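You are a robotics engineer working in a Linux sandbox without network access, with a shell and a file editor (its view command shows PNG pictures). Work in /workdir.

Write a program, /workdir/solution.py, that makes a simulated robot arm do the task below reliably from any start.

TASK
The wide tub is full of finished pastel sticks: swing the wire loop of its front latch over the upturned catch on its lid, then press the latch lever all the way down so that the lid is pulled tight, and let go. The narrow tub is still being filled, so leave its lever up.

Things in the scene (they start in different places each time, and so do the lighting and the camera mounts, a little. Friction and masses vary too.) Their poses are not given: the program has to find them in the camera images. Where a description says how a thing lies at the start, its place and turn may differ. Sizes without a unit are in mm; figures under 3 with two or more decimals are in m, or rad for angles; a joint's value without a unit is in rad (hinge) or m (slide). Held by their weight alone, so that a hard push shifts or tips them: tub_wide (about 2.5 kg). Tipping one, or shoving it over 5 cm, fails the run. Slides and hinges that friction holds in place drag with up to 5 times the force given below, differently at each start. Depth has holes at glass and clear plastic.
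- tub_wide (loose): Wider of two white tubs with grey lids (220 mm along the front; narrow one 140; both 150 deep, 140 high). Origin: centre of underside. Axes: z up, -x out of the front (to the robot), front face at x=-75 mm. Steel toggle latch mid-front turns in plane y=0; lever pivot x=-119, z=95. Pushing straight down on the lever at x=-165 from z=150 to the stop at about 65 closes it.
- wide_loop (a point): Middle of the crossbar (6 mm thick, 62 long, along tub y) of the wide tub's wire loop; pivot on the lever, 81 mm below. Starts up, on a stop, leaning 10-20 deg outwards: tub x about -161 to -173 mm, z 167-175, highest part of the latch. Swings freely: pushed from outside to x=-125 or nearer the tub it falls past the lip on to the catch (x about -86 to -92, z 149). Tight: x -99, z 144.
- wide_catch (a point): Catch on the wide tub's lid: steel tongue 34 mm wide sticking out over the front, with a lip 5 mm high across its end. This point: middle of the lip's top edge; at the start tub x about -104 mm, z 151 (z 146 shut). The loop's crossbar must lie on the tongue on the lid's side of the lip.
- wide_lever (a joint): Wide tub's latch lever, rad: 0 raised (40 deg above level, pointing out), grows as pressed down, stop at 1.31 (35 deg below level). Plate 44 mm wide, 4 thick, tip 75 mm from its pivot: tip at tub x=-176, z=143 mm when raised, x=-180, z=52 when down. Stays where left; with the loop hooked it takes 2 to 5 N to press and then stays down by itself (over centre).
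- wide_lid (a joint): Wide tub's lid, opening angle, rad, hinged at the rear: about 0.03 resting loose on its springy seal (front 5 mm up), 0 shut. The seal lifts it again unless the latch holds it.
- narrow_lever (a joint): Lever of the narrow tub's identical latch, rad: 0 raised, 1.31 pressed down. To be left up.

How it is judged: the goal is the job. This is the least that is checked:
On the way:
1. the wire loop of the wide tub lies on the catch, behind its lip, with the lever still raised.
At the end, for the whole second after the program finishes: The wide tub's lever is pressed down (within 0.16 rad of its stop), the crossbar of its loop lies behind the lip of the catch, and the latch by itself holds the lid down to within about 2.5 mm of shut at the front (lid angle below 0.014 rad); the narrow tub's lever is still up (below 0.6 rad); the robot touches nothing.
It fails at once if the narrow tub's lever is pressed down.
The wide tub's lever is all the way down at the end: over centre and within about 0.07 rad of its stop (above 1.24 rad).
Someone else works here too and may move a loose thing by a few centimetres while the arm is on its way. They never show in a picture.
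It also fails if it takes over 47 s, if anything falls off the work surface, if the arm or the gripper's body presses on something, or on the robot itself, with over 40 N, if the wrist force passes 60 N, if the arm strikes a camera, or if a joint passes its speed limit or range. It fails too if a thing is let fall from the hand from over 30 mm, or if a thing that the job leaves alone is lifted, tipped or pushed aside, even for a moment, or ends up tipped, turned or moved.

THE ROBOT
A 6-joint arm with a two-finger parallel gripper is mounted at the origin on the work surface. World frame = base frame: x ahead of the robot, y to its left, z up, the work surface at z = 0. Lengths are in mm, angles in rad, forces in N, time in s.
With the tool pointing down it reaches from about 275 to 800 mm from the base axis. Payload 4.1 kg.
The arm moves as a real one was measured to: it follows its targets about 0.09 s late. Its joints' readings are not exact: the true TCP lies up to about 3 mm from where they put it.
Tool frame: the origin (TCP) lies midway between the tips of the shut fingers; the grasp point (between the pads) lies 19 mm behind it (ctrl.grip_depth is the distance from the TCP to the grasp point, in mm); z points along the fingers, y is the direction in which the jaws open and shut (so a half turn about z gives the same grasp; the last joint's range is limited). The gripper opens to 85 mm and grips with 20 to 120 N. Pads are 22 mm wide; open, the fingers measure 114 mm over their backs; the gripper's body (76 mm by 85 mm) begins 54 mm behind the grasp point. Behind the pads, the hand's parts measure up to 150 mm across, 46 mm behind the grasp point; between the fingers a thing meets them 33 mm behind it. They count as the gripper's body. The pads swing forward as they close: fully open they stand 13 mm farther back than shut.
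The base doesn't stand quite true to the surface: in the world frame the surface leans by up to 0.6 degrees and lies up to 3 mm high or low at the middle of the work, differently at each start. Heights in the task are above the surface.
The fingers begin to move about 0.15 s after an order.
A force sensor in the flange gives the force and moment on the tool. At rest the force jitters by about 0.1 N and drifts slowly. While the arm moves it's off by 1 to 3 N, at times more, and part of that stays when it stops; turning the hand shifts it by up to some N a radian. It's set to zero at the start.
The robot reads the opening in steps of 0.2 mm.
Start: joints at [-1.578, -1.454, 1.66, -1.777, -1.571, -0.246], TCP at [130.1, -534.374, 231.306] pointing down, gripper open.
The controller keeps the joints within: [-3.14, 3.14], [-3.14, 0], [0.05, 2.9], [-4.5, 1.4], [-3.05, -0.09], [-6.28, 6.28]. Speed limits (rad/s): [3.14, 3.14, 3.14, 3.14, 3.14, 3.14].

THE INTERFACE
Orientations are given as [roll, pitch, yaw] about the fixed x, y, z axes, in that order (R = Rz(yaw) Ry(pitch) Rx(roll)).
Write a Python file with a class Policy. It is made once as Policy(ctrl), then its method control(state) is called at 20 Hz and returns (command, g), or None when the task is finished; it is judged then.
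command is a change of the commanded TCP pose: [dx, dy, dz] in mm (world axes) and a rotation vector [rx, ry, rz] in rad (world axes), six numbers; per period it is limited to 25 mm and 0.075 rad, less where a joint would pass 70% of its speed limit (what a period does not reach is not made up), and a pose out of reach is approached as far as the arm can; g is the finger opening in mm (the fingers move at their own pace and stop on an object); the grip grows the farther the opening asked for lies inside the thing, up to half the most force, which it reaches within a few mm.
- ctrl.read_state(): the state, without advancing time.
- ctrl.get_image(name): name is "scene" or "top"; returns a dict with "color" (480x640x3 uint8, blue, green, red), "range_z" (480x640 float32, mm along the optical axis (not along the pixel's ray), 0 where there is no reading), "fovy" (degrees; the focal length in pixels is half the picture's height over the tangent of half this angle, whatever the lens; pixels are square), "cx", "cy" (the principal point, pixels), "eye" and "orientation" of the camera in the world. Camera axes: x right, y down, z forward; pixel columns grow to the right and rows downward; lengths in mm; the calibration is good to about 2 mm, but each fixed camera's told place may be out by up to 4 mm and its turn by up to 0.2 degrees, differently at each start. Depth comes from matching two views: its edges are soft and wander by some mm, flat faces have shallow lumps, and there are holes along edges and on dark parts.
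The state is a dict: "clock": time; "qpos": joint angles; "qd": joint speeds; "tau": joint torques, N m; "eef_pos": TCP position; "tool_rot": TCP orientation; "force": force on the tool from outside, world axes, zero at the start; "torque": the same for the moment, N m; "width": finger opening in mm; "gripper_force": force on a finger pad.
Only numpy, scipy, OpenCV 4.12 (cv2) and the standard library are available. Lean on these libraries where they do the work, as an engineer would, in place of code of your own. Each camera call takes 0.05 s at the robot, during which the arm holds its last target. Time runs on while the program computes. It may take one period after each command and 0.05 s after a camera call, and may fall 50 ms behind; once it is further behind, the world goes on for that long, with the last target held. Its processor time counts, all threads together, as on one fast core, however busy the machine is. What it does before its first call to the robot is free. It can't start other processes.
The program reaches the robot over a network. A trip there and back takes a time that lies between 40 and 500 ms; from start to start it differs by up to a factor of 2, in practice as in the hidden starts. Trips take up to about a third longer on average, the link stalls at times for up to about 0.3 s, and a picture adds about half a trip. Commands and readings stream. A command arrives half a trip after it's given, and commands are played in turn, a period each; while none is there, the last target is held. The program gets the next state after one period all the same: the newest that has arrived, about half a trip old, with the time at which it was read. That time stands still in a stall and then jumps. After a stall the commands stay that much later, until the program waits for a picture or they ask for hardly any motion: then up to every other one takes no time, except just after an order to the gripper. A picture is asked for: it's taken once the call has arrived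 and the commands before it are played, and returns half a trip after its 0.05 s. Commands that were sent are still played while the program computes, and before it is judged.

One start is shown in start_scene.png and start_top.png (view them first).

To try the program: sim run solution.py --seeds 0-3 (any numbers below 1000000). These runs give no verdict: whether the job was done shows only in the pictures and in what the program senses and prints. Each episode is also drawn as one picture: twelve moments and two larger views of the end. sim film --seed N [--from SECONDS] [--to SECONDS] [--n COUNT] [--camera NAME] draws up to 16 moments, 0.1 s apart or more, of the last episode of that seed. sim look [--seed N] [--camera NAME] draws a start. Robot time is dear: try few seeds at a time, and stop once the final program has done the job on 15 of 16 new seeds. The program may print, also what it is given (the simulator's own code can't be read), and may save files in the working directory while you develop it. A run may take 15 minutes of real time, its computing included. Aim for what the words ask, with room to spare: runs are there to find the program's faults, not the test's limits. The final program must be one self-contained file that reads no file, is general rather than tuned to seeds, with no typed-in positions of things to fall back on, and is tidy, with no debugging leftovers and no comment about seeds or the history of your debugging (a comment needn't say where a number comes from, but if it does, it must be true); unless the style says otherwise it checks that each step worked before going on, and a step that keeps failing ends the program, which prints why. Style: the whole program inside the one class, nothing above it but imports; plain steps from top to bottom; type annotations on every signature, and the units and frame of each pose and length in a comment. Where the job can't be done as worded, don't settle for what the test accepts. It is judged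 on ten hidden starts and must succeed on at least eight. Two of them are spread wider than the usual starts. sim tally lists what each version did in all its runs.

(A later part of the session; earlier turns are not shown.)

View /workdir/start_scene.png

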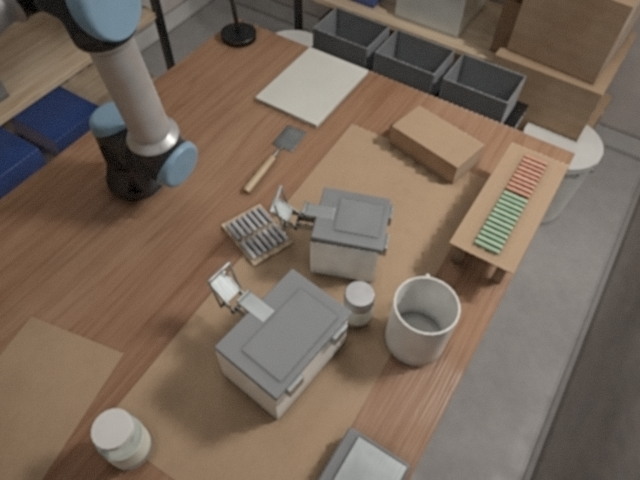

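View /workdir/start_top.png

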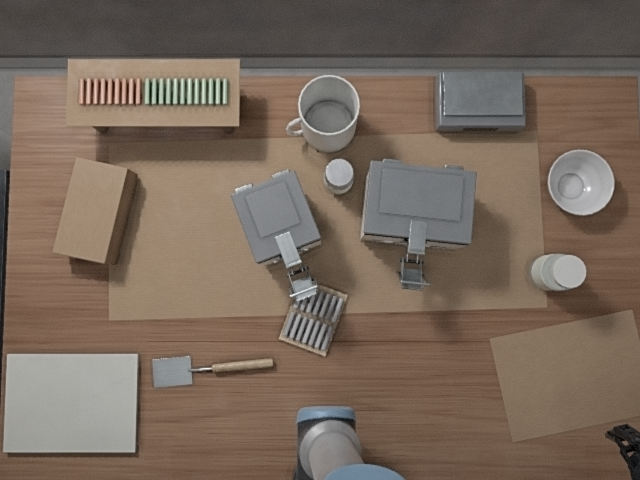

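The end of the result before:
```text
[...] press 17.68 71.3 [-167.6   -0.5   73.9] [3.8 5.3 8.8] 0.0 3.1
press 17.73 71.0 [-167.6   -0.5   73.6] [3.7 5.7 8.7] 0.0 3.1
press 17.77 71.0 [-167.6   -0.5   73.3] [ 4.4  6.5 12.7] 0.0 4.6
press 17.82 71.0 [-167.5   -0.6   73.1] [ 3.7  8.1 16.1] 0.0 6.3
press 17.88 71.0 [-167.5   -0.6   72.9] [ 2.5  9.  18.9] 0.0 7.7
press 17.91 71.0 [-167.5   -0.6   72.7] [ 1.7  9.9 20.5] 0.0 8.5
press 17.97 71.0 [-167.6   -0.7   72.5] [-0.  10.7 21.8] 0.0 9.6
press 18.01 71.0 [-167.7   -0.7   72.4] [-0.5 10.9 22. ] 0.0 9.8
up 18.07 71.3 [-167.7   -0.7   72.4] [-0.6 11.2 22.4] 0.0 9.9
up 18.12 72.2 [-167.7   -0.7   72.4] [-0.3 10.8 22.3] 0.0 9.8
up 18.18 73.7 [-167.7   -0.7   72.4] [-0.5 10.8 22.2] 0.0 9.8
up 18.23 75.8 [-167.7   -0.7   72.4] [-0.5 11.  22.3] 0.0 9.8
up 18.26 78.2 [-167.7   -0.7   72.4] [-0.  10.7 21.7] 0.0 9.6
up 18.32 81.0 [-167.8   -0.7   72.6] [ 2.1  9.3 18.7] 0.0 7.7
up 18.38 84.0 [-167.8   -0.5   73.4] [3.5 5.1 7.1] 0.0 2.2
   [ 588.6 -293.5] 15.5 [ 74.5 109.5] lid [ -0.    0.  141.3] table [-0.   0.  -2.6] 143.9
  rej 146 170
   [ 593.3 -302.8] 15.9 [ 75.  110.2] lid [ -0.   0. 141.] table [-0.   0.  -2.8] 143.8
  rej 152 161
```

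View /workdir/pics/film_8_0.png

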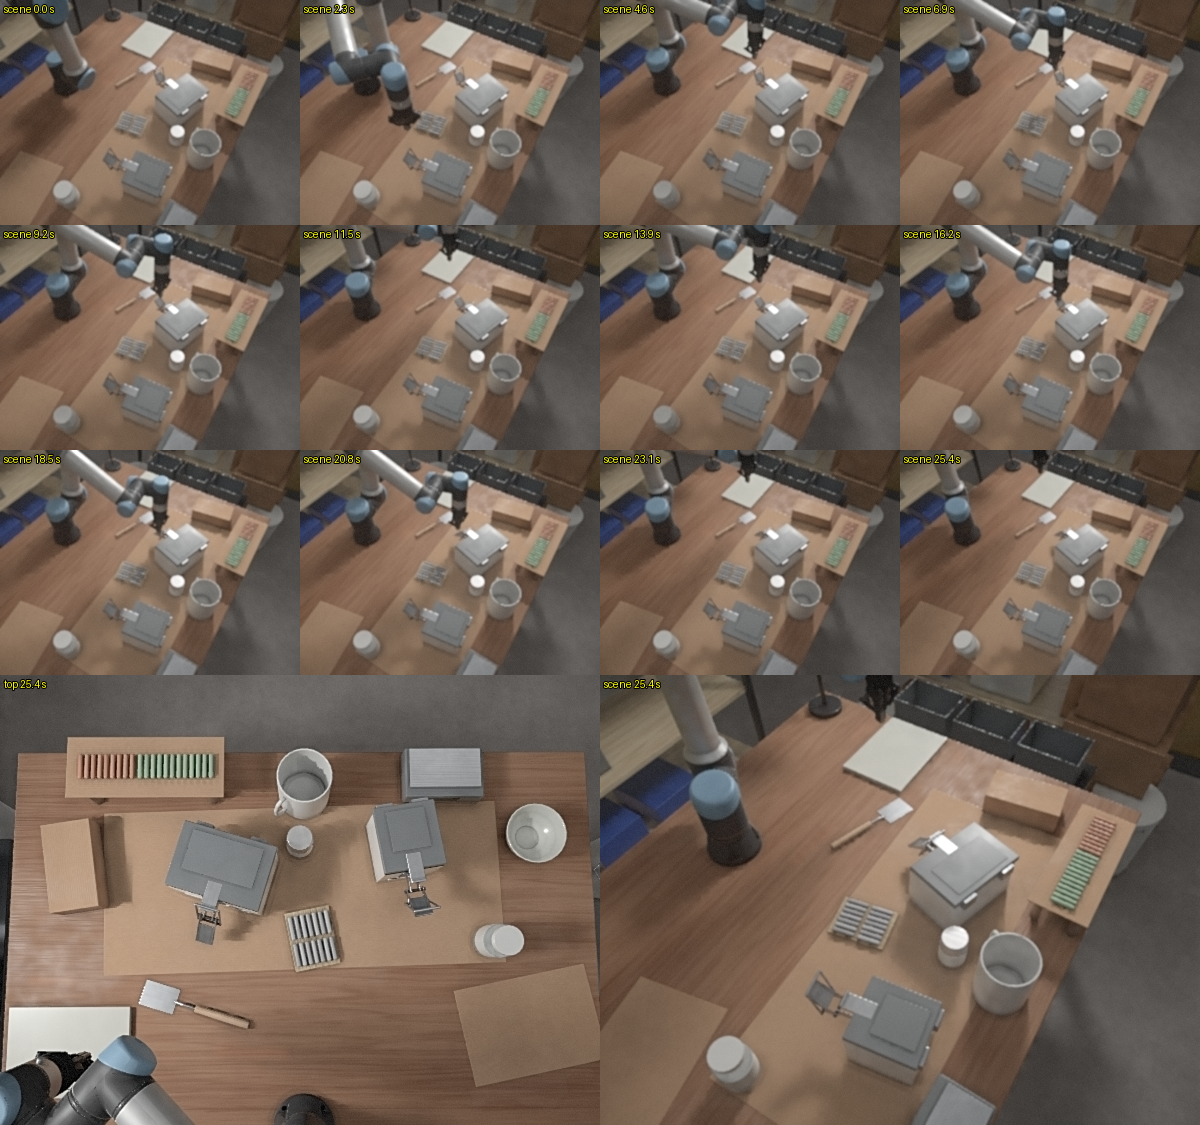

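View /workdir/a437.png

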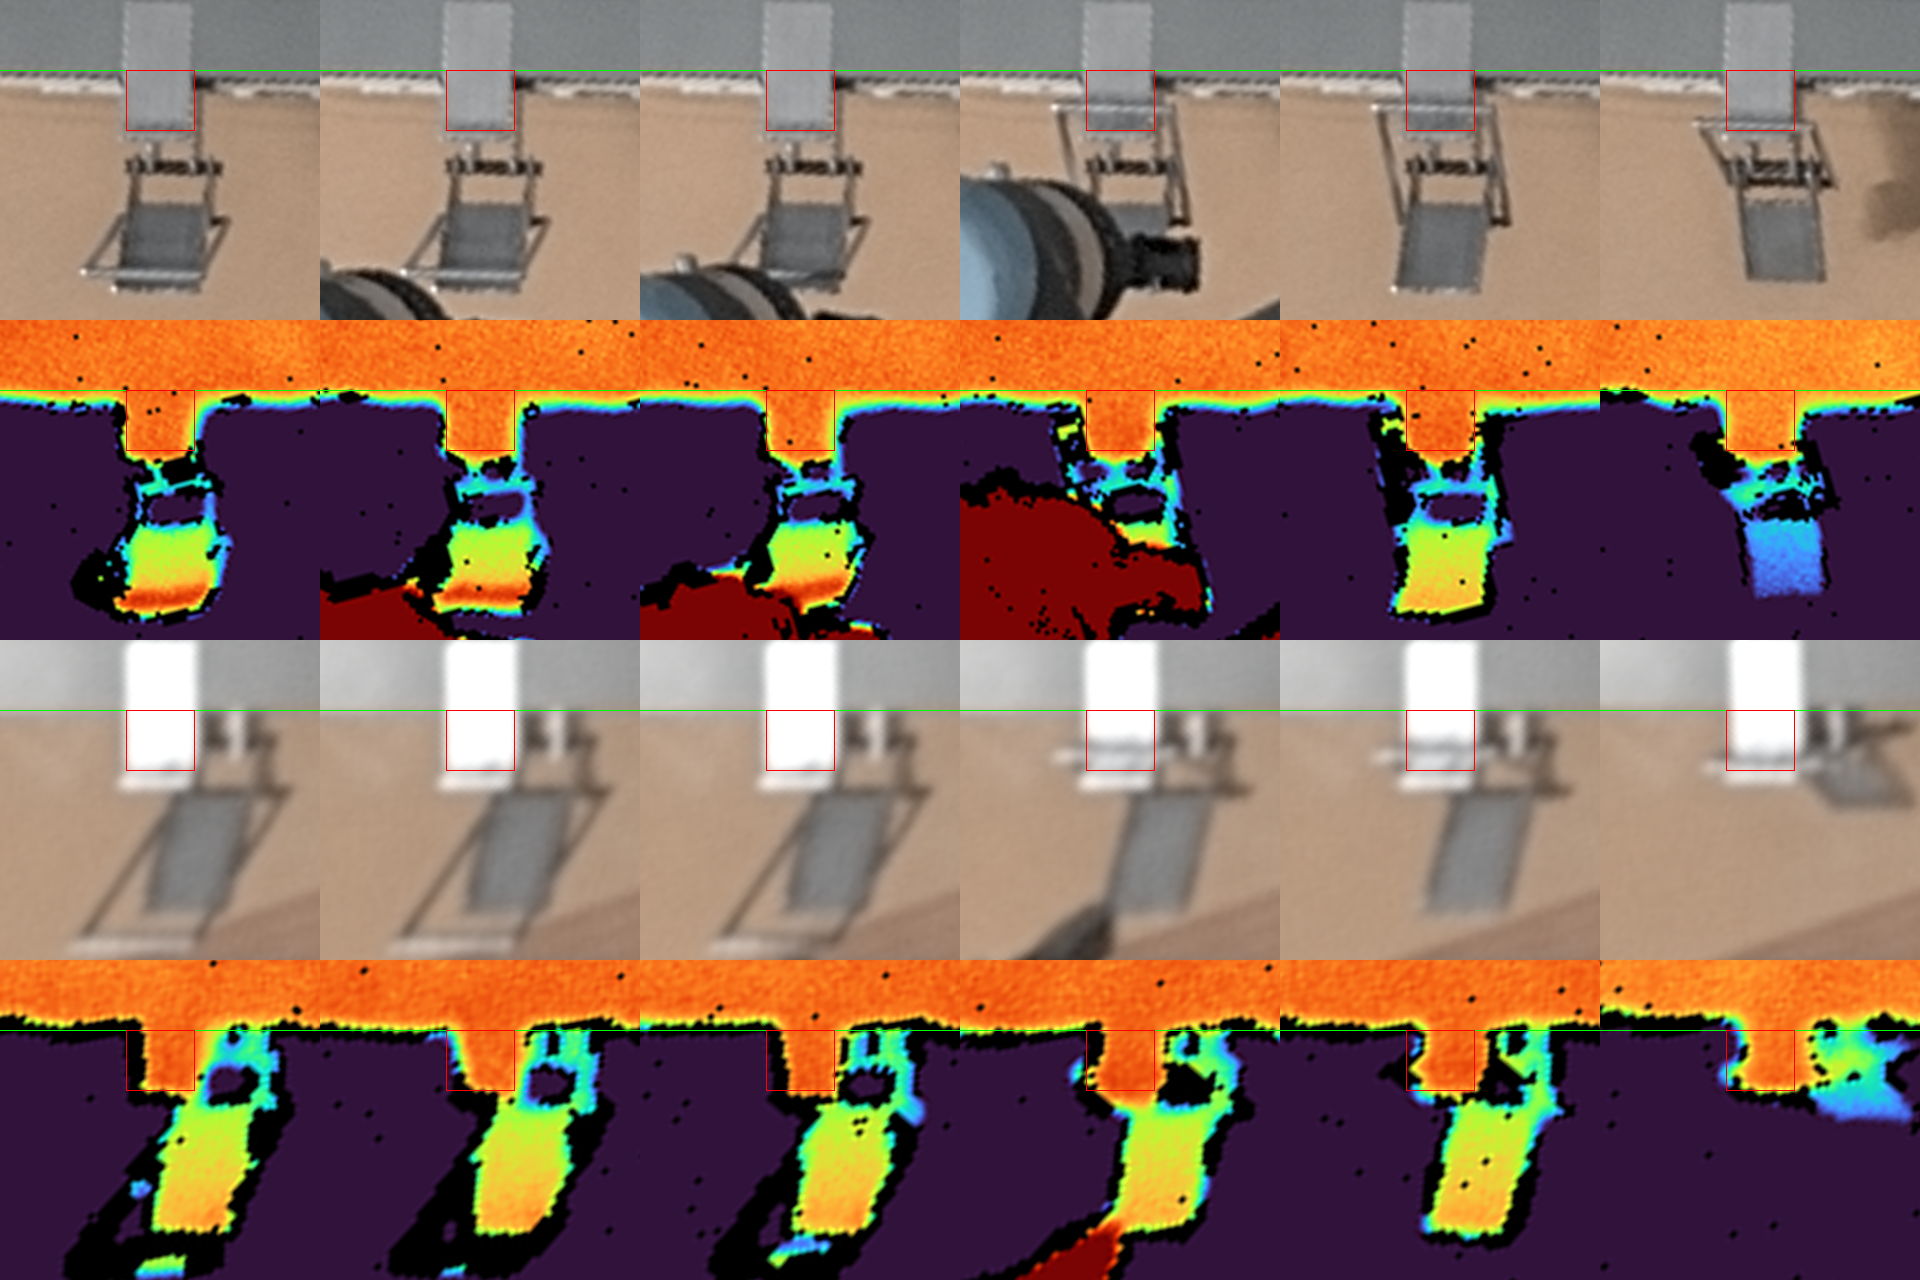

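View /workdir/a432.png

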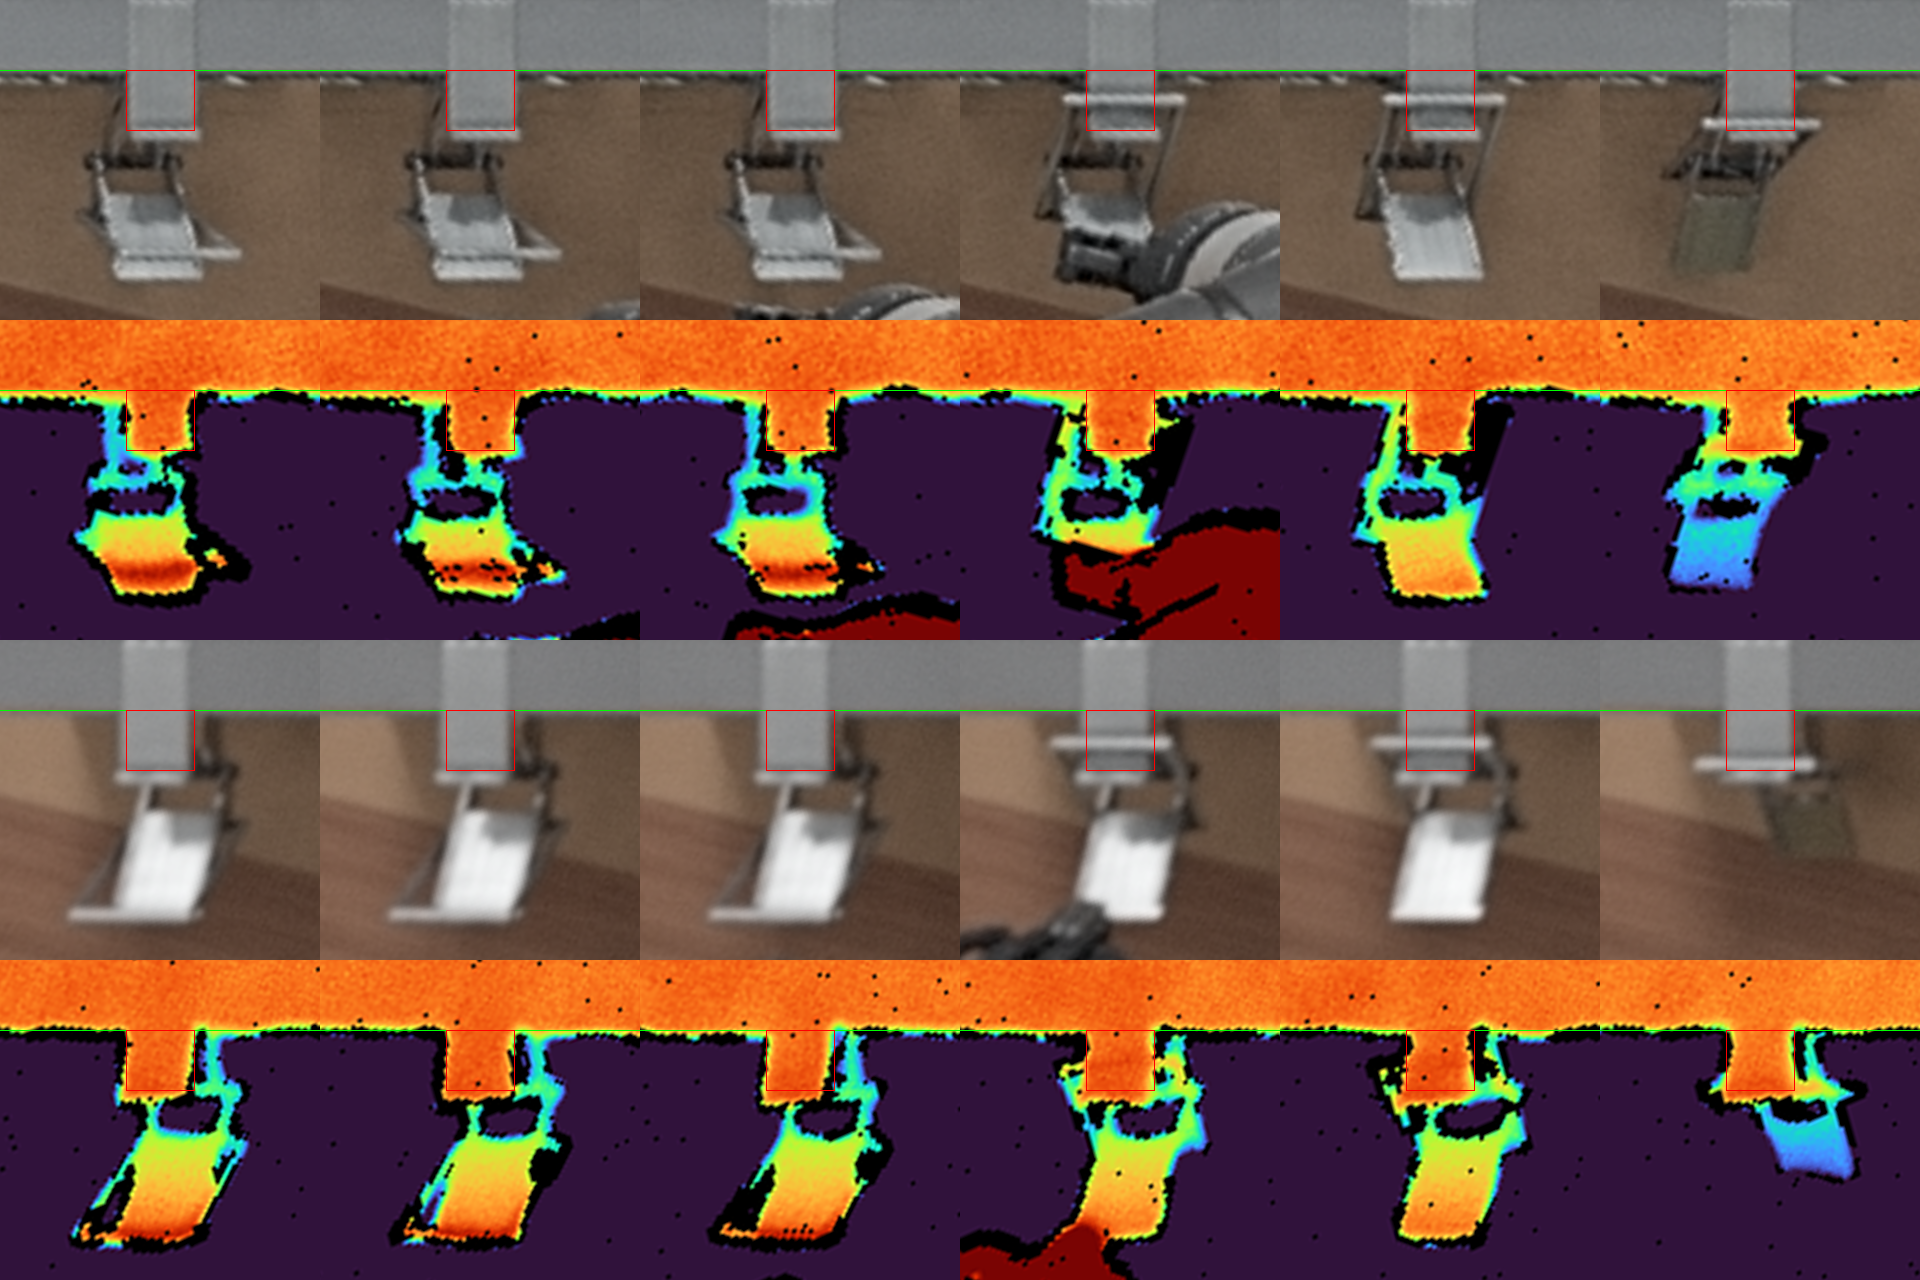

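```bash
cd /workdir; cat > solution.py <<'E'
from typing import Any, Generator, NamedTuple, Optional

import cv2
import numpy as np
from scipy.optimize import least_squares
from scipy.spatial.transform import Rotation


class Policy:
    """Latches the wide tub with the tips of the shut fingers, the tool pointing down.

    Units: mm, rad, N, s.
    World frame: the robot's base frame.
    Tub frame: origin under the tub's centre, -x out of its front, z up from the work surface.
    A pose, of the tub or of the TCP, is [x, y, z (mm), yaw (rad)] in the world frame.
    The steps are generators that yield one command per control period.
    """

    # ([dx, dy, dz (mm), rx, ry, rz (rad)] in world axes, finger opening in mm)
    Command = tuple[np.ndarray, float]

    class View(NamedTuple):
        """The wide tub as one camera sees it."""

        image: dict[str, Any]
        tub: np.ndarray  # pose: mm, rad, world frame
        points: np.ndarray  # N x 3 depth points around the tub: mm, tub frame

    PERIOD = 0.05  # s
    MIN_RADIUS = 300.0  # mm from the base axis: the nearest the TCP goes for a look
    FINGER_HALF = 11.0  # mm, half the fingertips' width, along tub x

    # Outline of the lid, its catch and its two hinges: (centre, half size), mm, tub x and y.
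    OUTLINE = (((0, 0), (75, 110)), ((-85, 0), (20, 17)), ((75, 66), (8, 20)), ((75, -66), (8, 20)))
    PIVOT_X, PIVOT_Z = -119.0, 95.0  # lever pivot: mm, tub frame
    LEVER_LEVEL = 0.70  # rad, lever angle at which the plate is level
    PRESS_RADIUS = 51.0  # mm along the lever, from its pivot to the fingertips' nearer edge

    # TCP waypoints (x, z): mm, tub frame, all at y = 0.
    LOOKOUT = (-255.0, 225.0)  # above everything, with the latch in sight of the cameras
    SWING_START = (-208.0, 156.0)  # outside the loop, between lever tip and crossbar in height
    SWING_END = (-131.0, 156.0)  # loop well past upright, fingers short of the lip
    OVER_LEVER = (-164.0, 162.0)
    CLEAR_Z = 205.0  # mm, tub frame: height at which the fingers pass over a raised loop

    def __init__(self, ctrl: Any) -> None:
        self.ctrl = ctrl
        self.state: dict[str, Any] = {}
        self.target = np.zeros(4)  # commanded TCP pose: mm, rad, world frame
        self.tub = np.zeros(4)  # latest pose of the wide tub: mm, rad, world frame
        self.views: dict[str, Policy.View] = {}
        self.steps = self.run()

    def control(self, state: dict[str, Any]) -> Optional[Command]:
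        self.state = state
        try:
            return next(self.steps, None)
        except RuntimeError as reason:
            print(f"Stopped: {reason}")
            return None

    # ---------------------------------------------------------------- the job

    def run(self) -> Generator[Command, None, None]:
        # 1. Find the wide tub and go in front of it; the fingers shut on the way.
        self.target = self.measured_pose()
        yield from self.look()
        yield from self.go_to_lookout()

        # 2. Swing the loop on to the catch, a little lower and farther after a miss.
        for extra in (0.0, 3.0, 5.0):  # mm
            yield from self.swing_loop(extra)
            yield from self.go_to_lookout()
            if self.loop_on_catch():
                break
        else:
            raise RuntimeError("the loop is not seen on the catch, so the lever was left up")

        # 3. Press the lever to its stop, more firmly after a miss.
        loose_lid = self.lid_heights()
        for least_force in (7.0, 14.0):  # N
            felt_stop = yield from self.press_lever(least_force)
            yield from self.go_to_lookout()
            lever = self.lever_angle()
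            if felt_stop and lever > 1.2:
                break
        else:
            raise RuntimeError(f"lever not confirmed down (seen at {lever:.2f} rad, stop felt: {felt_stop})")

        # 4. With the hand away, check that the latch holds the lid down.
        drop = np.mean([loose_lid[name] - z for name, z in self.lid_heights().items() if name in loose_lid])  # mm
        if not drop > 2.0:
            raise RuntimeError(f"the lever is down but the lid sank only {drop:.1f} mm")
        print(f"Latched: lever seen at {lever:.2f} rad, lid pulled down by {drop:.1f} mm")

    def go_to_lookout(self) -> Generator[Command, None, None]:
        """Leaves the latch free to both cameras and takes a look."""
        goal = self.tcp_pose(*self.LOOKOUT)
        goal[:2] *= max(1.0, self.MIN_RADIUS / np.hypot(*goal[:2]))
        yield from self.move(goal, speed=450.0)
        yield from self.look()

    def approach(self, x: float, z: float) -> Generator[Command, None, None]:
        """Comes down to (x, z) (mm, tub frame), and does so again if the tub was moved meanwhile."""
        for _ in range(4):
            yield from self.move(self.tcp_pose(x, self.CLEAR_Z), speed=250.0)
            arrived = yield from self.move(self.tcp_pose(x, z), speed=90.0, max_force=10.0)
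            if arrived:
                yield from self.look()
                if np.linalg.norm((self.tcp_pose(x, z) - self.target)[:3]) < 6.0:  # mm
                    return
            yield from self.rise()
            yield from self.look()
        raise RuntimeError("could not get to the latch: the tub keeps moving or something is in the way")

    def swing_loop(self, extra: float) -> Generator[Command, None, None]:
        """Pushes the crossbar towards the tub until it falls; extra (mm) lowers and lengthens the push."""
        yield from self.approach(self.SWING_START[0], self.SWING_START[1] - extra)
        end = self.tcp_pose(self.SWING_END[0] + extra, self.SWING_END[1] - extra)
        yield from self.move(end, speed=60.0, max_force=8.0)
        yield from self.hold(0.2)
        yield from self.rise()

    def press_lever(self, least_force: float) -> Generator[Command, None, bool]:
        """Presses the lever and lets go; True if its stop was felt, with least_force (N) or more."""
        yield from self.approach(*self.OVER_LEVER)
        yield from self.move(self.press_pose(-0.15), speed=60.0)
        yield from self.hold(0.3)
        felt_stop = yield from self.follow_lever(-0.15, least_force)

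        # Take the load off at once, square to the lowered plate: mm per period, tub axes.
        relief = np.append(self.turn(self.tub[3]).apply([-1.2, 0.0, 1.7]), 0.0)
        for _ in range(4):
            yield self.command(self.target + relief)
        yield from self.rise()
        return felt_stop

    def follow_lever(self, angle: float, least_force: float) -> Generator[Command, None, bool]:
        """Follows the lever's arc from angle (rad) until the force jumps above the latch's own drag."""
        unloaded = np.array(self.state["force"])  # N, world axes
        forces = [0.0] * 10  # N, one per step along the arc
        deadline = self.state["clock"] + 13.0
        while angle < 1.62 and self.state["clock"] < deadline:
            near_stop = angle > 1.08
            force = float(np.linalg.norm(self.state["force"] - unloaded))
            if near_stop and force > np.clip(max(forces[:-8]) + 3.0, least_force, 18.0):
                return True
            if force > 24.0:
                return False

            # The stop is stiff and the readings come late, so slow down towards it and
            # never let the target run far ahead of the last reading.
            step = np.interp(angle, [0.80, 1.08], [0.028, 0.0035])  # rad per period
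            lead = np.linalg.norm(self.target[:3] - self.state["eef_pos"])  # mm
            if lead < (2.2 if near_stop else 18.0):
                angle += step
                forces.append(force)
            yield self.command(self.press_pose(angle))
        return False

    # ---------------------------------------------------------------- motion

    @staticmethod
    def turn(yaw: float) -> Rotation:
        return Rotation.from_euler("z", yaw)

    def measured_pose(self) -> np.ndarray:
        """TCP pose from the last reading: mm, rad, world frame."""
        return np.append(self.state["eef_pos"], self.state["tool_rot"][2])

    def tcp_pose(self, x: float, z: float) -> np.ndarray:
        """World pose of the TCP at (x, 0, z) (mm, tub frame), the jaws' direction along tub y."""
        return self.tub + np.append(self.turn(self.tub[3]).apply([x, 0.0, z]), 0.0)

    def press_pose(self, angle: float) -> np.ndarray:
        """World pose of the TCP that holds the lever at angle (rad) without sliding on it."""
        slope = self.LEVER_LEVEL - angle  # rad above level
        # The fingertips' outer edge bears on the plate above level, their inner edge below.
        edge = self.FINGER_HALF * np.sign(slope)  # mm outwards from the TCP
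        radius = self.PRESS_RADIUS + self.FINGER_HALF + edge  # mm from the pivot
        half_plate = 2.0  # mm, half the plate's thickness
        x = self.PIVOT_X - radius * np.cos(slope) + half_plate * np.sin(slope) + edge
        z = self.PIVOT_Z + radius * np.sin(slope) + half_plate * np.cos(slope)
        return self.tcp_pose(x, z)

    def command(self, pose: np.ndarray) -> Command:
        """The command that takes the TCP target to pose (mm, rad, world frame), fingers shut."""
        change = pose - self.target
        self.target = pose
        return np.array([*change[:3], 0.0, 0.0, change[3]]), 0.0

    def hold(self, seconds: float) -> Generator[Command, None, None]:
        for _ in range(round(seconds / self.PERIOD)):
            yield self.command(self.target)

    def rise(self) -> Generator[Command, None, None]:
        """Goes straight up, clear of the latch."""
        goal = self.target.copy()
        goal[2] = self.tub[2] + self.CLEAR_Z
        yield from self.move(goal, speed=200.0)

    def move(self, goal: np.ndarray, speed: float, max_force: float = np.inf) -> Generator[Command, None, bool]:
        """Eases to goal (mm, rad, world frame) at up to speed (mm/s); False if max_force (N) stopped it."""
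        start = self.target
        unloaded = np.array(self.state["force"])  # N, world axes
        # Long moves bend round the base: the least distance from its axis, mm.
        least_radius = min(np.hypot(*start[:2]), np.hypot(*goal[:2]))
        turn_speed = 1.2  # rad/s
        seconds = np.pi / 2 * max(np.linalg.norm((goal - start)[:3]) / speed, abs(goal[3] - start[3]) / turn_speed)
        for phase in np.linspace(0.0, np.pi, max(8, int(seconds / self.PERIOD) + 2))[1:]:
            if np.linalg.norm(self.state["force"] - unloaded) > max_force:
                return False
            pose = start + (goal - start) * (1.0 - np.cos(phase)) / 2
            pose[:2] *= max(1.0, least_radius / np.hypot(*pose[:2]))
            yield self.command(pose)
        return True

    # ---------------------------------------------------------------- sight

    def look(self) -> Generator[Command, None, None]:
        """Lets the arm come to rest and finds the wide tub anew, with both cameras where possible."""
        for _ in range(4):
            yield from self.hold(0.2)
            found = {name: self.find_tub(self.ctrl.get_image(name)) for name in ("top", "scene")}
            yield from self.hold(0.1)
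            self.views = {name: view for name, view in found.items() if view is not None}
            poses = np.array([view.tub for view in self.views.values()])
            if len(poses) and np.linalg.norm(np.ptp(poses[:, :2], axis=0)) < 22.0:  # mm
                self.tub = poses.mean(axis=0)
                # The cameras' height errors exceed the surface's offset from z = 0, so trust them in part.
                self.tub[2] *= 0.4
                return
        raise RuntimeError("the wide tub was not found, or the cameras disagree on where it is")

    def find_tub(self, image: dict[str, Any]) -> Optional[View]:
        """Fits the wide lid's outline to the patch of its size at lid height."""
        points = self.world_points(image)  # mm, world frame
        plane = self.surface_plane(points)
        points[..., 2] -= points[..., :2] @ plane[:2] + plane[2]  # z: mm above the surface from here on
        at_lid_height = (points[..., 2] > 132.0) & (points[..., 2] < 160.0)
        mask = cv2.morphologyEx(at_lid_height.astype(np.uint8), cv2.MORPH_CLOSE, np.ones((3, 3), np.uint8))
        rim = points[at_lid_height & (cv2.erode(mask, None) == 0)][:, :2]
        lids = cv2.morphologyEx(mask, cv2.MORPH_OPEN, cv2.getStructuringElement(cv2.MORPH_ELLIPSE, (33, 33)))
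        count, labels = cv2.connectedComponents(lids)
        for label in range(1, count):
            patch = points[at_lid_height & (labels == label)][:, :2].astype(np.float32)
            centre, (depth, width), degrees = cv2.minAreaRect(patch)  # mm, world frame
            if depth > width:
                depth, width, degrees = width, depth, degrees + 90.0
            if not (135.0 < depth < 185.0 and 200.0 < width < 250.0):
                continue
            yaw = np.radians((degrees + 90.0) % 180.0 - 90.0)  # the front faces the robot
            near = rim[np.abs(self.outline_distance(np.array([*centre, yaw]), rim)) < 15.0]
            x, y, yaw = least_squares(self.outline_distance, [*centre, yaw], args=(near,), loss="cauchy", f_scale=4.0).x
            around = points[np.hypot(points[..., 0] - x, points[..., 1] - y) < 210.0]
            return self.View(
                image,
                np.array([x, y, plane @ [x, y, 1.0], yaw]),
                self.turn(-yaw).apply(around - [x, y, 0.0]),
            )
        return None

    @staticmethod
    def camera_model(image: dict[str, Any]) -> tuple[np.ndarray, np.ndarray]:
        """The camera matrix (pixels) and the rotation from camera axes to world axes."""
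        focal = image["range_z"].shape[0] / 2 / np.tan(np.radians(image["fovy"]) / 2)
        matrix = np.array([[focal, 0.0, image["cx"]], [0.0, focal, image["cy"]], [0.0, 0.0, 1.0]])
        return matrix, Rotation.from_euler("xyz", image["orientation"]).as_matrix()

    def world_points(self, image: dict[str, Any]) -> np.ndarray:
        """A point per pixel: mm, world frame, NaN where there is no depth."""
        matrix, rotation = self.camera_model(image)
        depth = np.where(image["range_z"] > 0, image["range_z"], np.nan)
        rows, columns = np.indices(depth.shape)
        return np.dstack([columns * depth, rows * depth, depth]) @ (rotation @ np.linalg.inv(matrix)).T + image["eye"]

    @staticmethod
    def surface_plane(points: np.ndarray) -> np.ndarray:
        """(a, b, c) of the work surface z = a x + b y + c in these points (mm, world frame)."""
        sample = points[::6, ::6]
        sample = sample[(np.abs(sample[..., 2]) < 22.0) & (np.hypot(sample[..., 0], sample[..., 1]) < 850.0)]

        def height(plane: np.ndarray) -> np.ndarray:
            return sample[:, 2] - sample[:, :2] @ plane[:2] - plane[2]

        return least_squares(height, [0.0, 0.0, np.median(sample[:, 2])], loss="cauchy", f_scale=2.0, x_scale="jac").x

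    def outline_distance(self, place: np.ndarray, xy: np.ndarray) -> np.ndarray:
        """Signed distance (mm) of points xy from the outline of a lid at place = (x, y, yaw), world frame."""
        local = (xy - place[:2]) @ self.turn(place[2]).as_matrix()[:2, :2]
        return np.min([(np.abs(local - centre) - half).max(axis=1) for centre, half in self.OUTLINE], axis=0)

    def loop_on_catch(self) -> bool:
        return max(self.crossbar_contrast(view) for view in self.views.values()) > 0.0

    def crossbar_contrast(self, view: View) -> float:
        """Strength (grey levels) of a thin line that crosses the tongue and sticks out on both sides."""
        matrix, rotation = self.camera_model(view.image)
        xs, ys = np.arange(-103.0, -75.0), np.arange(-29.0, 30.0)  # mm, tub frame
        grid = np.stack(np.meshgrid(xs, ys, [149.0], indexing="ij"), axis=-1).reshape(-1, 3)
        world = self.turn(view.tub[3]).apply(grid) + view.tub[:3]
        pixels = cv2.convertPointsFromHomogeneous((world - view.image["eye"]) @ rotation @ matrix.T)
        pixels = pixels.reshape(len(xs), len(ys), 2).astype(np.float32)
        patch = cv2.remap(view.image["color"], pixels, None, cv2.INTER_LINEAR).astype(float)
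        ridge = patch[4:-4] - (patch[:-8] + patch[8:]) / 2
        parts = (ys < -21.0, np.abs(ys) < 13.0, ys > 21.0)
        return float(np.min([np.abs(ridge[:, part].mean(axis=1)).max(axis=1) for part in parts], axis=0).max())

    def lever_angle(self) -> float:
        """Lever angle (rad, 0 raised) from the camera that sees most of the plate; NaN if unseen."""
        angles = []
        for view in self.views.values():
            x, y, z = (view.points - [self.PIVOT_X, 0.0, self.PIVOT_Z]).T  # mm from the pivot, tub axes
            radius = np.hypot(x, z)
            plate = (np.abs(y) < 14.0) & (x < -20.0) & (radius > 40.0) & (radius < 68.0)
            # The plate's top face lies 2 mm above the line through the pivot.
            angles.append(self.LEVER_LEVEL - np.arctan2(z[plate], -x[plate]) + 2.0 / radius[plate])
        best = max(angles, key=len)
        return float(np.median(best)) if len(best) > 20 else float("nan")

    def lid_heights(self) -> dict[str, float]:
        """Height of the front part of the lid in each camera: mm, tub frame."""
        heights = {}
        for name, view in self.views.items():
            x, y, z = view.points.T
            heights[name] = float(np.median(z[(np.abs(x + 50.0) < 16.0) & (np.abs(y) < 95.0)]))
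        return heights
E
cat > hook.py <<'E'

import pickle
Base=Policy
class Policy(Base):
    def __init__(s,c):
        super().__init__(c); s.log=[]; s.looks=[]; s.ph='start'
    def control(s,st):
        r=super().control(st); s.log.append((s.ph,st,s.target.copy(),s.tub.copy()))
        if r is None:
            tag='%.3f'%s.looks[0][2]['top'][0]['eye'][0]; print('tag',tag)
            pickle.dump((s.log,s.looks),open('data/r_%s.pkl'%tag,'wb'))
        return r
    def look(s):
        old=s.tub.copy()
        yield from super().look()
        s.looks.append((s.ph,s.state['clock'],{k:(v.image,v.tub) for k,v in s.views.items()}))
        err=np.linalg.norm(s.target[:3]-s.state['eef_pos'])
        if np.linalg.norm((old-s.tub)[:2])>2.5 or len(s.views)<2 or err>.5: print('look',s.ph,round(s.state['clock'],1),np.round(s.tub,2),list(s.views),'track %.1f'%err)
    def swing_loop(s,e):
        s.ph='swing'; yield from super().swing_loop(e); s.ph='swung'
    def loop_on_catch(s):
        print('contrast',[round(s.crossbar_contrast(v),1) for v in s.views.values()],'lever %.2f'%s.lever_angle()); return super().loop_on_catch()
    def follow_lever(s,*a):
        s.ph='press'; r=yield from super().follow_lever(*a); s.ph='pressed'
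        print('stop',r,np.round(s.turn(-s.tub[3]).apply(s.state['eef_pos']-s.tub[:3]),1)); return r
E
cat solution.py hook.py > dev.py; sim run dev.py --seeds 1-5
```

```text
seed 1: ran (21.51 s)
  peaks (forces smoothed over 0.04 s; joint_speed as a share of its limit): {'wrist_N': 18.33, 'joint_speed': 0.26}
  printed:
    look start 0.7 [ 5.9064e+02 -2.9869e+02 -1.0900e+00  2.7000e-01] ['top', 'scene'] track 0.0
    contrast [58.4, 46.3] lever 0.08
    stop True [-173.6   -0.4   69.8]
    Latched: lever seen at 1.29 rad, lid pulled down by 3.4 mm
    tag 432.670
seed 2: ran (45.79 s)
  peaks (forces smoothed over 0.04 s; joint_speed as a share of its limit): {'wrist_N': 3.21, 'joint_speed': 0.42}
  printed:
    look start 0.7 [ 5.7306e+02  1.2129e+02 -6.3000e-01 -2.4000e-01] ['top', 'scene'] track 0.0
    look start 4.0 [ 5.7300e+02  1.2131e+02 -6.8000e-01 -2.5000e-01] ['top', 'scene'] track 34.0
    look swing 5.8 [ 5.7292e+02  1.2212e+02 -7.0000e-01 -2.4000e-01] ['top', 'scene'] track 34.0
    look swung 9.6 [ 5.7293e+02  1.2164e+02 -7.0000e-01 -2.5000e-01] ['top', 'scene'] track 34.0
    contrast [20.1, 10.7] lever 0.13
    look swung 11.6 [ 5.7290e+02  1.2207e+02 -6.9000e-01 -2.4000e-01] ['top', 'scene'] track 34.0
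    stop False [-158.8  -33.8  151.4]
    look pressed 27.0 [ 5.7295e+02  1.2165e+02 -7.1000e-01 -2.4000e-01] ['top', 'scene'] track 34.0
    look pressed 29.0 [ 5.7322e+02  1.2144e+02 -7.4000e-01 -2.5000e-01] ['top', 'scene'] track 34.0
    stop False [-158.5  -33.8  151.4]
    look pressed 44.4 [ 5.7284e+02  1.2168e+02 -6.9000e-01 -2.4000e-01] ['top', 'scene'] track 34.0
    Stopped: lever not confirmed down (seen at 0.16 rad, stop felt: False)
    tag 429.434
seed 3: ran (25.69 s)
  peaks (forces smoothed over 0.04 s; joint_speed as a share of its limit): {'wrist_N': 18.94, 'joint_speed': 0.32}; upsets: ['tub_wide was moved 25 mm at 3.5 s']
  printed:
    look start 0.6 [ 6.1070e+02 -1.7451e+02 -8.0000e-02  5.0000e-02] ['top', 'scene'] track 0.0
    look swing 5.0 [ 5.9825e+02 -1.5296e+02 -1.8000e-01  6.0000e-02] ['top', 'scene'] track 0.0
    contrast [18.9, 11.5] lever 0.10
    stop True [-1.712e+02 -1.000e-01  6.450e+01]
    Latched: lever seen at 1.28 rad, lid pulled down by 3.5 mm
    tag 432.182
seed 4: ran (46.79 s)
  peaks (forces smoothed over 0.04 s; joint_speed as a share of its limit): {'wrist_N': 3.2, 'joint_speed': 0.37}
  printed:
    look start 0.7 [ 5.7475e+02  2.4525e+02  5.0000e-02 -1.6000e-01] ['top', 'scene'] track 0.0
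    look start 4.5 [ 5.7483e+02  2.4589e+02  4.0000e-02 -1.6000e-01] ['top', 'scene'] track 117.9
    look swing 6.5 [ 5.7450e+02  2.4497e+02  4.0000e-02 -1.7000e-01] ['top', 'scene'] track 117.9
    look swung 10.3 [ 5.7482e+02  2.4531e+02  3.0000e-02 -1.7000e-01] ['top', 'scene'] track 117.9
    contrast [3.9, 1.3] lever 0.10
    look swung 12.4 [ 5.7535e+02  2.4536e+02  7.0000e-02 -1.5000e-01] ['top', 'scene'] track 117.9
    stop False [-169.1 -117.1  151.7]
    look pressed 27.8 [ 5.7484e+02  2.4473e+02  1.0000e-02 -1.6000e-01] ['top', 'scene'] track 117.9
    look pressed 29.9 [ 5.7529e+02  2.4490e+02  3.0000e-02 -1.5000e-01] ['top', 'scene'] track 117.9
    stop False [-169.1 -117.1  151.7]
    look pressed 45.4 [ 5.7527e+02  2.4534e+02  4.0000e-02 -1.7000e-01] ['top', 'scene'] track 117.9
    Stopped: lever not confirmed down (seen at 0.08 rad, stop felt: False)
    tag 430.257
seed 5: ran (47.0 s)
  peaks (forces smoothed over 0.04 s; joint_speed as a share of its limit): {'wrist_N': 3.2, 'joint_speed': 0.37}
  printed:
    look start 0.8 [5.8826e+02 2.9902e+02 1.2000e-01 1.1000e-01] ['top', 'scene'] track 0.0
    look start 4.6 [5.8805e+02 2.9823e+02 8.0000e-02 1.2000e-01] ['top', 'scene'] track 100.3
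    look swing 6.6 [5.8836e+02 2.9840e+02 1.2000e-01 1.2000e-01] ['top', 'scene'] track 100.3
    look swung 10.4 [5.8894e+02 2.9889e+02 1.2000e-01 1.2000e-01] ['top', 'scene'] track 100.3
    contrast [8.2, 1.6] lever 0.13
    look swung 12.6 [5.8796e+02 2.9884e+02 5.0000e-02 1.1000e-01] ['top', 'scene'] track 100.3
    stop False [-194.2  -92.2  151.7]
    look pressed 28.0 [5.8800e+02 2.9882e+02 1.8000e-01 1.0000e-01] ['top', 'scene'] track 100.3
    look pressed 30.1 [5.8831e+02 2.9875e+02 1.1000e-01 1.2000e-01] ['top', 'scene'] track 100.3
    stop False [-194.9  -91.9  151.7]
    look pressed 45.6 [5.8827e+02 2.9877e+02 0.0000e+00 1.2000e-01] ['top', 'scene'] track 100.3
    Stopped: lever not confirmed down (seen at 0.09 rad, stop felt: False)
    tag 431.174
seed 1 drawn, picture: /workdir/pics/film_13_1.png
seed 2 drawn, picture: /workdir/pics/film_13_2.png
seed 3 drawn, picture: /workdir/pics/film_13_3.png
seed 4 drawn, picture: /workdir/pics/film_13_4.png
seed 5 drawn, picture: /workdir/pics/film_13_5.png
5 run
```

```bash
cd /workdir; cat > an2.py <<'E'
import pickle,glob,numpy as np,cv2
from solution import Policy
P=Policy(None); tiles=[]
def patch(v):
    M,Rm=P.camera_model(v.image); xs,ys=np.arange(-65,-115,-.5),np.arange(-40,40,.5)
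    g=np.stack(np.meshgrid(xs,ys,[149.],indexing='ij'),-1).reshape(-1,3); w=P.turn(v.tub[3]).apply(g)+v.tub[:3]
    px=cv2.convertPointsFromHomogeneous((w-v.image['eye'])@Rm@M.T).reshape(len(xs),len(ys),2).astype('f4')
    o=cv2.remap(v.image['color'],px,None,cv2.INTER_LINEAR); cv2.putText(o,'%.1f'%P.crossbar_contrast(v),(2,12),0,.45,(0,255,255)); return o
if __name__=='__main__':
  for f in sorted(glob.glob('data/[er]_*')):
    d=pickle.load(open(f,'rb'))
    if 'e_' in f: L=[d[1][k] for k in('start','hover','low','hooked')]
    else: L=[[x[0] for x in l[2].values()] for l in d[1][:3]+[[l for l in d[1] if l[0]=='swung'][0]]]
    tiles.append(np.hstack([patch(P.find_tub(l[k])) for k in(0,1) for l in L]))
  cv2.imwrite('a.png',np.vstack(tiles))
E
python an2.py; python - <<'E'
import pickle,numpy as np
from solution import Policy
np.set_printoptions(suppress=True,precision=1)
for t in('432.670','432.182'):
    log,_=pickle.load(open(f'data/r_{t}.pkl','rb'))
    I=[i for i,l in enumerate(log) if l[0]=='press']; f0=log[I[0]][1]['force']
    for i in I[:-8:5]+list(range(I[-8],I[-1]+9)):
        ph,st,tg,tub=log[i]; T=Policy.turn(-tub[3])
        print(ph,round(st['clock'],2),T.apply(st['eef_pos']-tub[:3]),T.apply(st['force']-f0),round(np.linalg.norm(st['force']-f0),1),round(np.linalg.norm(tg[:3]-st['eef_pos']),1))
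E
```

View /workdir/a.png

```text
press 12.01 [-154.7    0.   151.1] [0. 0. 0.] 0.0 2.0
press 12.26 [-156.9   -0.   149.2] [0.2 1.  0.4] 1.1 9.3
press 12.51 [-163.9   -0.   141.9] [2.1 1.3 5.3] 5.8 9.4
press 12.76 [-169.8   -0.1  134. ] [-0.6  3.1  6.3] 7.0 9.7
press 13.01 [-174.7   -0.1  124.9] [-1.2  1.8  6.2] 6.5 9.7
press 13.25 [-178.1   -0.1  115.6] [-0.3  3.5  5.6] 6.6 10.0
press 13.51 [-180.3   -0.1  105.3] [-0.1  3.6  6.4] 7.3 9.3
press 13.73 [-180.8   -0.1   96.7] [1.3 3.8 6.8] 7.9 7.7
press 14.01 [-180.2   -0.1   89.2] [3.5 3.3 7.3] 8.7 5.0
press 14.25 [-179.3   -0.1   84.6] [4.3 3.5 8.5] 10.1 3.5
press 14.51 [-178.5   -0.1   81.7] [4.1 3.8 7.6] 9.5 2.4
press 14.76 [-177.9   -0.2   79.8] [4.2 3.6 7.9] 9.7 1.8
press 15.0 [-177.6   -0.2   78.7] [3.7 3.  8. ] 9.3 1.5
press 15.25 [-177.3   -0.2   77.8] [3.3 3.  7.6] 8.8 1.5
press 15.5 [-177.    -0.2   77. ] [3.4 2.4 7.7] 8.8 1.5
press 15.76 [-176.7   -0.2   76.2] [2.9 2.8 7.5] 8.5 1.5
press 16.01 [-176.4   -0.3   75.4] [2.3 2.4 7.8] 8.5 1.6
press 16.25 [-176.    -0.3   74.7] [2.  2.4 7.6] 8.2 1.6
press 16.51 [-175.7   -0.3   73.8] [1.7 2.  7.6] 8.1 1.5
press 16.76 [-175.3   -0.3   73. ] [1.8 2.2 8. ] 8.5 1.6
press 17.0 [-174.9   -0.3   72.3] [1.8 2.3 8.2] 8.7 1.6
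press 17.25 [-174.5   -0.3   71.5] [2.  2.5 7.9] 8.5 1.6
press 17.41 [-174.3   -0.3   71. ] [1.7 2.2 7.6] 8.1 1.5
press 17.46 [-174.2   -0.3   70.8] [1.8 2.  7.9] 8.3 1.5
press 17.49 [-174.1   -0.3   70.7] [2.1 2.  7.8] 8.3 1.6
press 17.52 [-174.1   -0.3   70.6] [2.  1.9 7.7] 8.2 1.7
press 17.6 [-173.9   -0.3   70.3] [2.1 2.1 8. ] 8.5 1.5
press 17.65 [-173.9   -0.3   70.2] [1.5 2.  7.5] 7.9 1.5
press 17.71 [-173.8   -0.3   70. ] [1.7 2.4 7.6] 8.1 1.5
press 17.76 [-173.7   -0.3   69.9] [ 0.9  3.4 10.3] 10.8 1.6
pressed 17.81 [-173.6   -0.4   69.8] [-0.2  4.2 12.5] 13.2 1.2
pressed 17.85 [-173.6   -0.4   69.8] [-0.6  4.9 14. ] 14.8 3.1
pressed 17.89 [-173.5   -0.4   69.7] [-1.7  5.6 15.6] 16.6 5.2
pressed 17.95 [-173.5   -0.5   69.6] [-2.9  6.6 17.4] 18.9 7.4
pressed 18.0 [-173.5   -0.5   69.6] [-2.8  6.7 17.7] 19.1 8.0
pressed 18.06 [-174.1   -0.3   70.2] [0.8 1.  0.1] 1.3 9.0
pressed 18.11 [-175.3   -0.    71.1] [ 0.7  0.9 -0.2] 1.1 11.0
pressed 18.16 [-176.5    0.    72.6] [0.3 0.3 0.1] 0.5 14.0
press 14.48 [-154.7    0.   151.1] [0. 0. 0.] 0.0 2.0
press 14.72 [-156.7   -0.   149.4] [-0.5  0.6  0.6] 1.0 9.6
press 14.93 [-162.6   -0.   143.4] [-0.3  0.2  0.5] 0.6 11.4
press 15.24 [-167.2   -0.   137.8] [0.5 0.6 2.7] 2.8 14.4
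press 15.48 [-171.6   -0.   130.8] [-0.   0.4  2.1] 2.1 16.3
press 15.74 [-176.2   -0.1  121.2] [0.5 0.4 2.3] 2.4 15.9
press 15.98 [-179.1   -0.1  111.8] [-0.7 -0.7  2.6] 2.8 15.8
press 16.24 [-180.8   -0.1  101.4] [-2.   0.5  3.5] 4.0 12.3
press 16.49 [-181.1   -0.1   92.9] [-3.6  0.3  3.3] 4.9 8.8
press 16.73 [-180.6   -0.1   86.8] [-4.2  0.2  2.6] 4.9 5.8
press 16.98 [-179.8   -0.    82.7] [-4.3  0.6  2.6] 5.0 3.7
press 17.24 [-179.1   -0.    80.1] [-3.2  0.7  2.5] 4.1 2.3
press 17.48 [-178.6   -0.    78.6] [-3.8  0.6  2.5] 4.6 1.6
press 17.73 [-178.3   -0.    77.6] [-3.4  0.8  2.1] 4.1 1.5
press 17.98 [-178.    -0.    76.8] [-3.4  0.6  2.1] 4.1 1.5
press 18.23 [-177.6   -0.    76. ] [-3.   0.1  2.2] 3.7 1.5
press 18.48 [-177.3   -0.    75.1] [-2.6 -0.1  1.8] 3.2 1.5
press 18.74 [-176.9   -0.    74.3] [-2.8  0.2  1.7] 3.2 1.4
press 18.99 [-176.6   -0.    73.5] [-2.6  0.2  1.6] 3.0 1.5
press 19.23 [-176.2   -0.    72.7] [-3.2 -0.   1.4] 3.5 1.5
press 19.49 [-175.8   -0.    71.9] [-3.2 -0.2  1.8] 3.7 1.5
press 19.74 [-175.4   -0.    71.1] [-2.6  0.1  1.8] 3.1 1.5
press 19.98 [-175.    -0.    70.3] [-2.7  0.7  1.8] 3.4 1.5
press 20.24 [-174.5    0.    69.5] [-3.3  0.4  1.3] 3.5 1.4
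press 20.48 [-174.1   -0.    68.8] [-3.3  0.4  1. ] 3.4 1.5
press 20.73 [-173.6   -0.    68. ] [-3.1  0.4  1.4] 3.5 1.5
press 20.99 [-173.1    0.    67.2] [-2.8  0.4  0.9] 3.0 1.5
press 21.23 [-172.6   -0.    66.5] [-2.5  0.4  1. ] 2.7 1.5
press 21.49 [-172.1    0.    65.7] [-2.2  0.2  1.2] 2.5 1.5
press 21.54 [-172.    -0.    65.6] [-2.7  0.1  0.8] 2.8 1.5
press 21.57 [-171.9    0.    65.5] [-2.5  0.3  1. ] 2.7 1.5
press 21.62 [-171.8    0.    65.3] [-2.6 -0.   1.1] 2.9 1.5
press 21.68 [-171.7    0.    65.2] [-2.4  0.1  1. ] 2.6 1.5
press 21.73 [-171.6   -0.    65. ] [-2.   0.1  1.2] 2.3 1.5
press 21.78 [-171.5   -0.    64.9] [-2.3  0.1  1.1] 2.6 1.5
press 21.82 [-171.4    0.    64.8] [-2.7  0.   1.9] 3.3 1.5
press 21.88 [-171.3   -0.    64.6] [-4.2  0.9  4.5] 6.2 1.5
pressed 21.93 [-171.2   -0.1   64.5] [-6.2  1.2  7.2] 9.6 0.8
pressed 21.98 [-171.2   -0.    64.4] [-7.8  1.7  9. ] 12.1 2.9
pressed 22.03 [-171.1   -0.1   64.3] [-9.5  2.7 11.4] 15.1 5.1
pressed 22.09 [-171.    -0.1   64.2] [-10.6   2.5  13.4] 17.3 7.3
pressed 22.13 [-170.9   -0.2   64.2] [-10.2   1.9  13.9] 17.3 8.0
pressed 22.19 [-170.7   -0.3   64.1] [-11.1   2.   16.1] 19.7 9.9
pressed 22.24 [-170.6   -0.4   64.1] [-10.    1.6  15.5] 18.5 13.1
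pressed 22.28 [-171.    -0.3   64.6] [-2.8  0.1  4.1] 5.0 16.9
```

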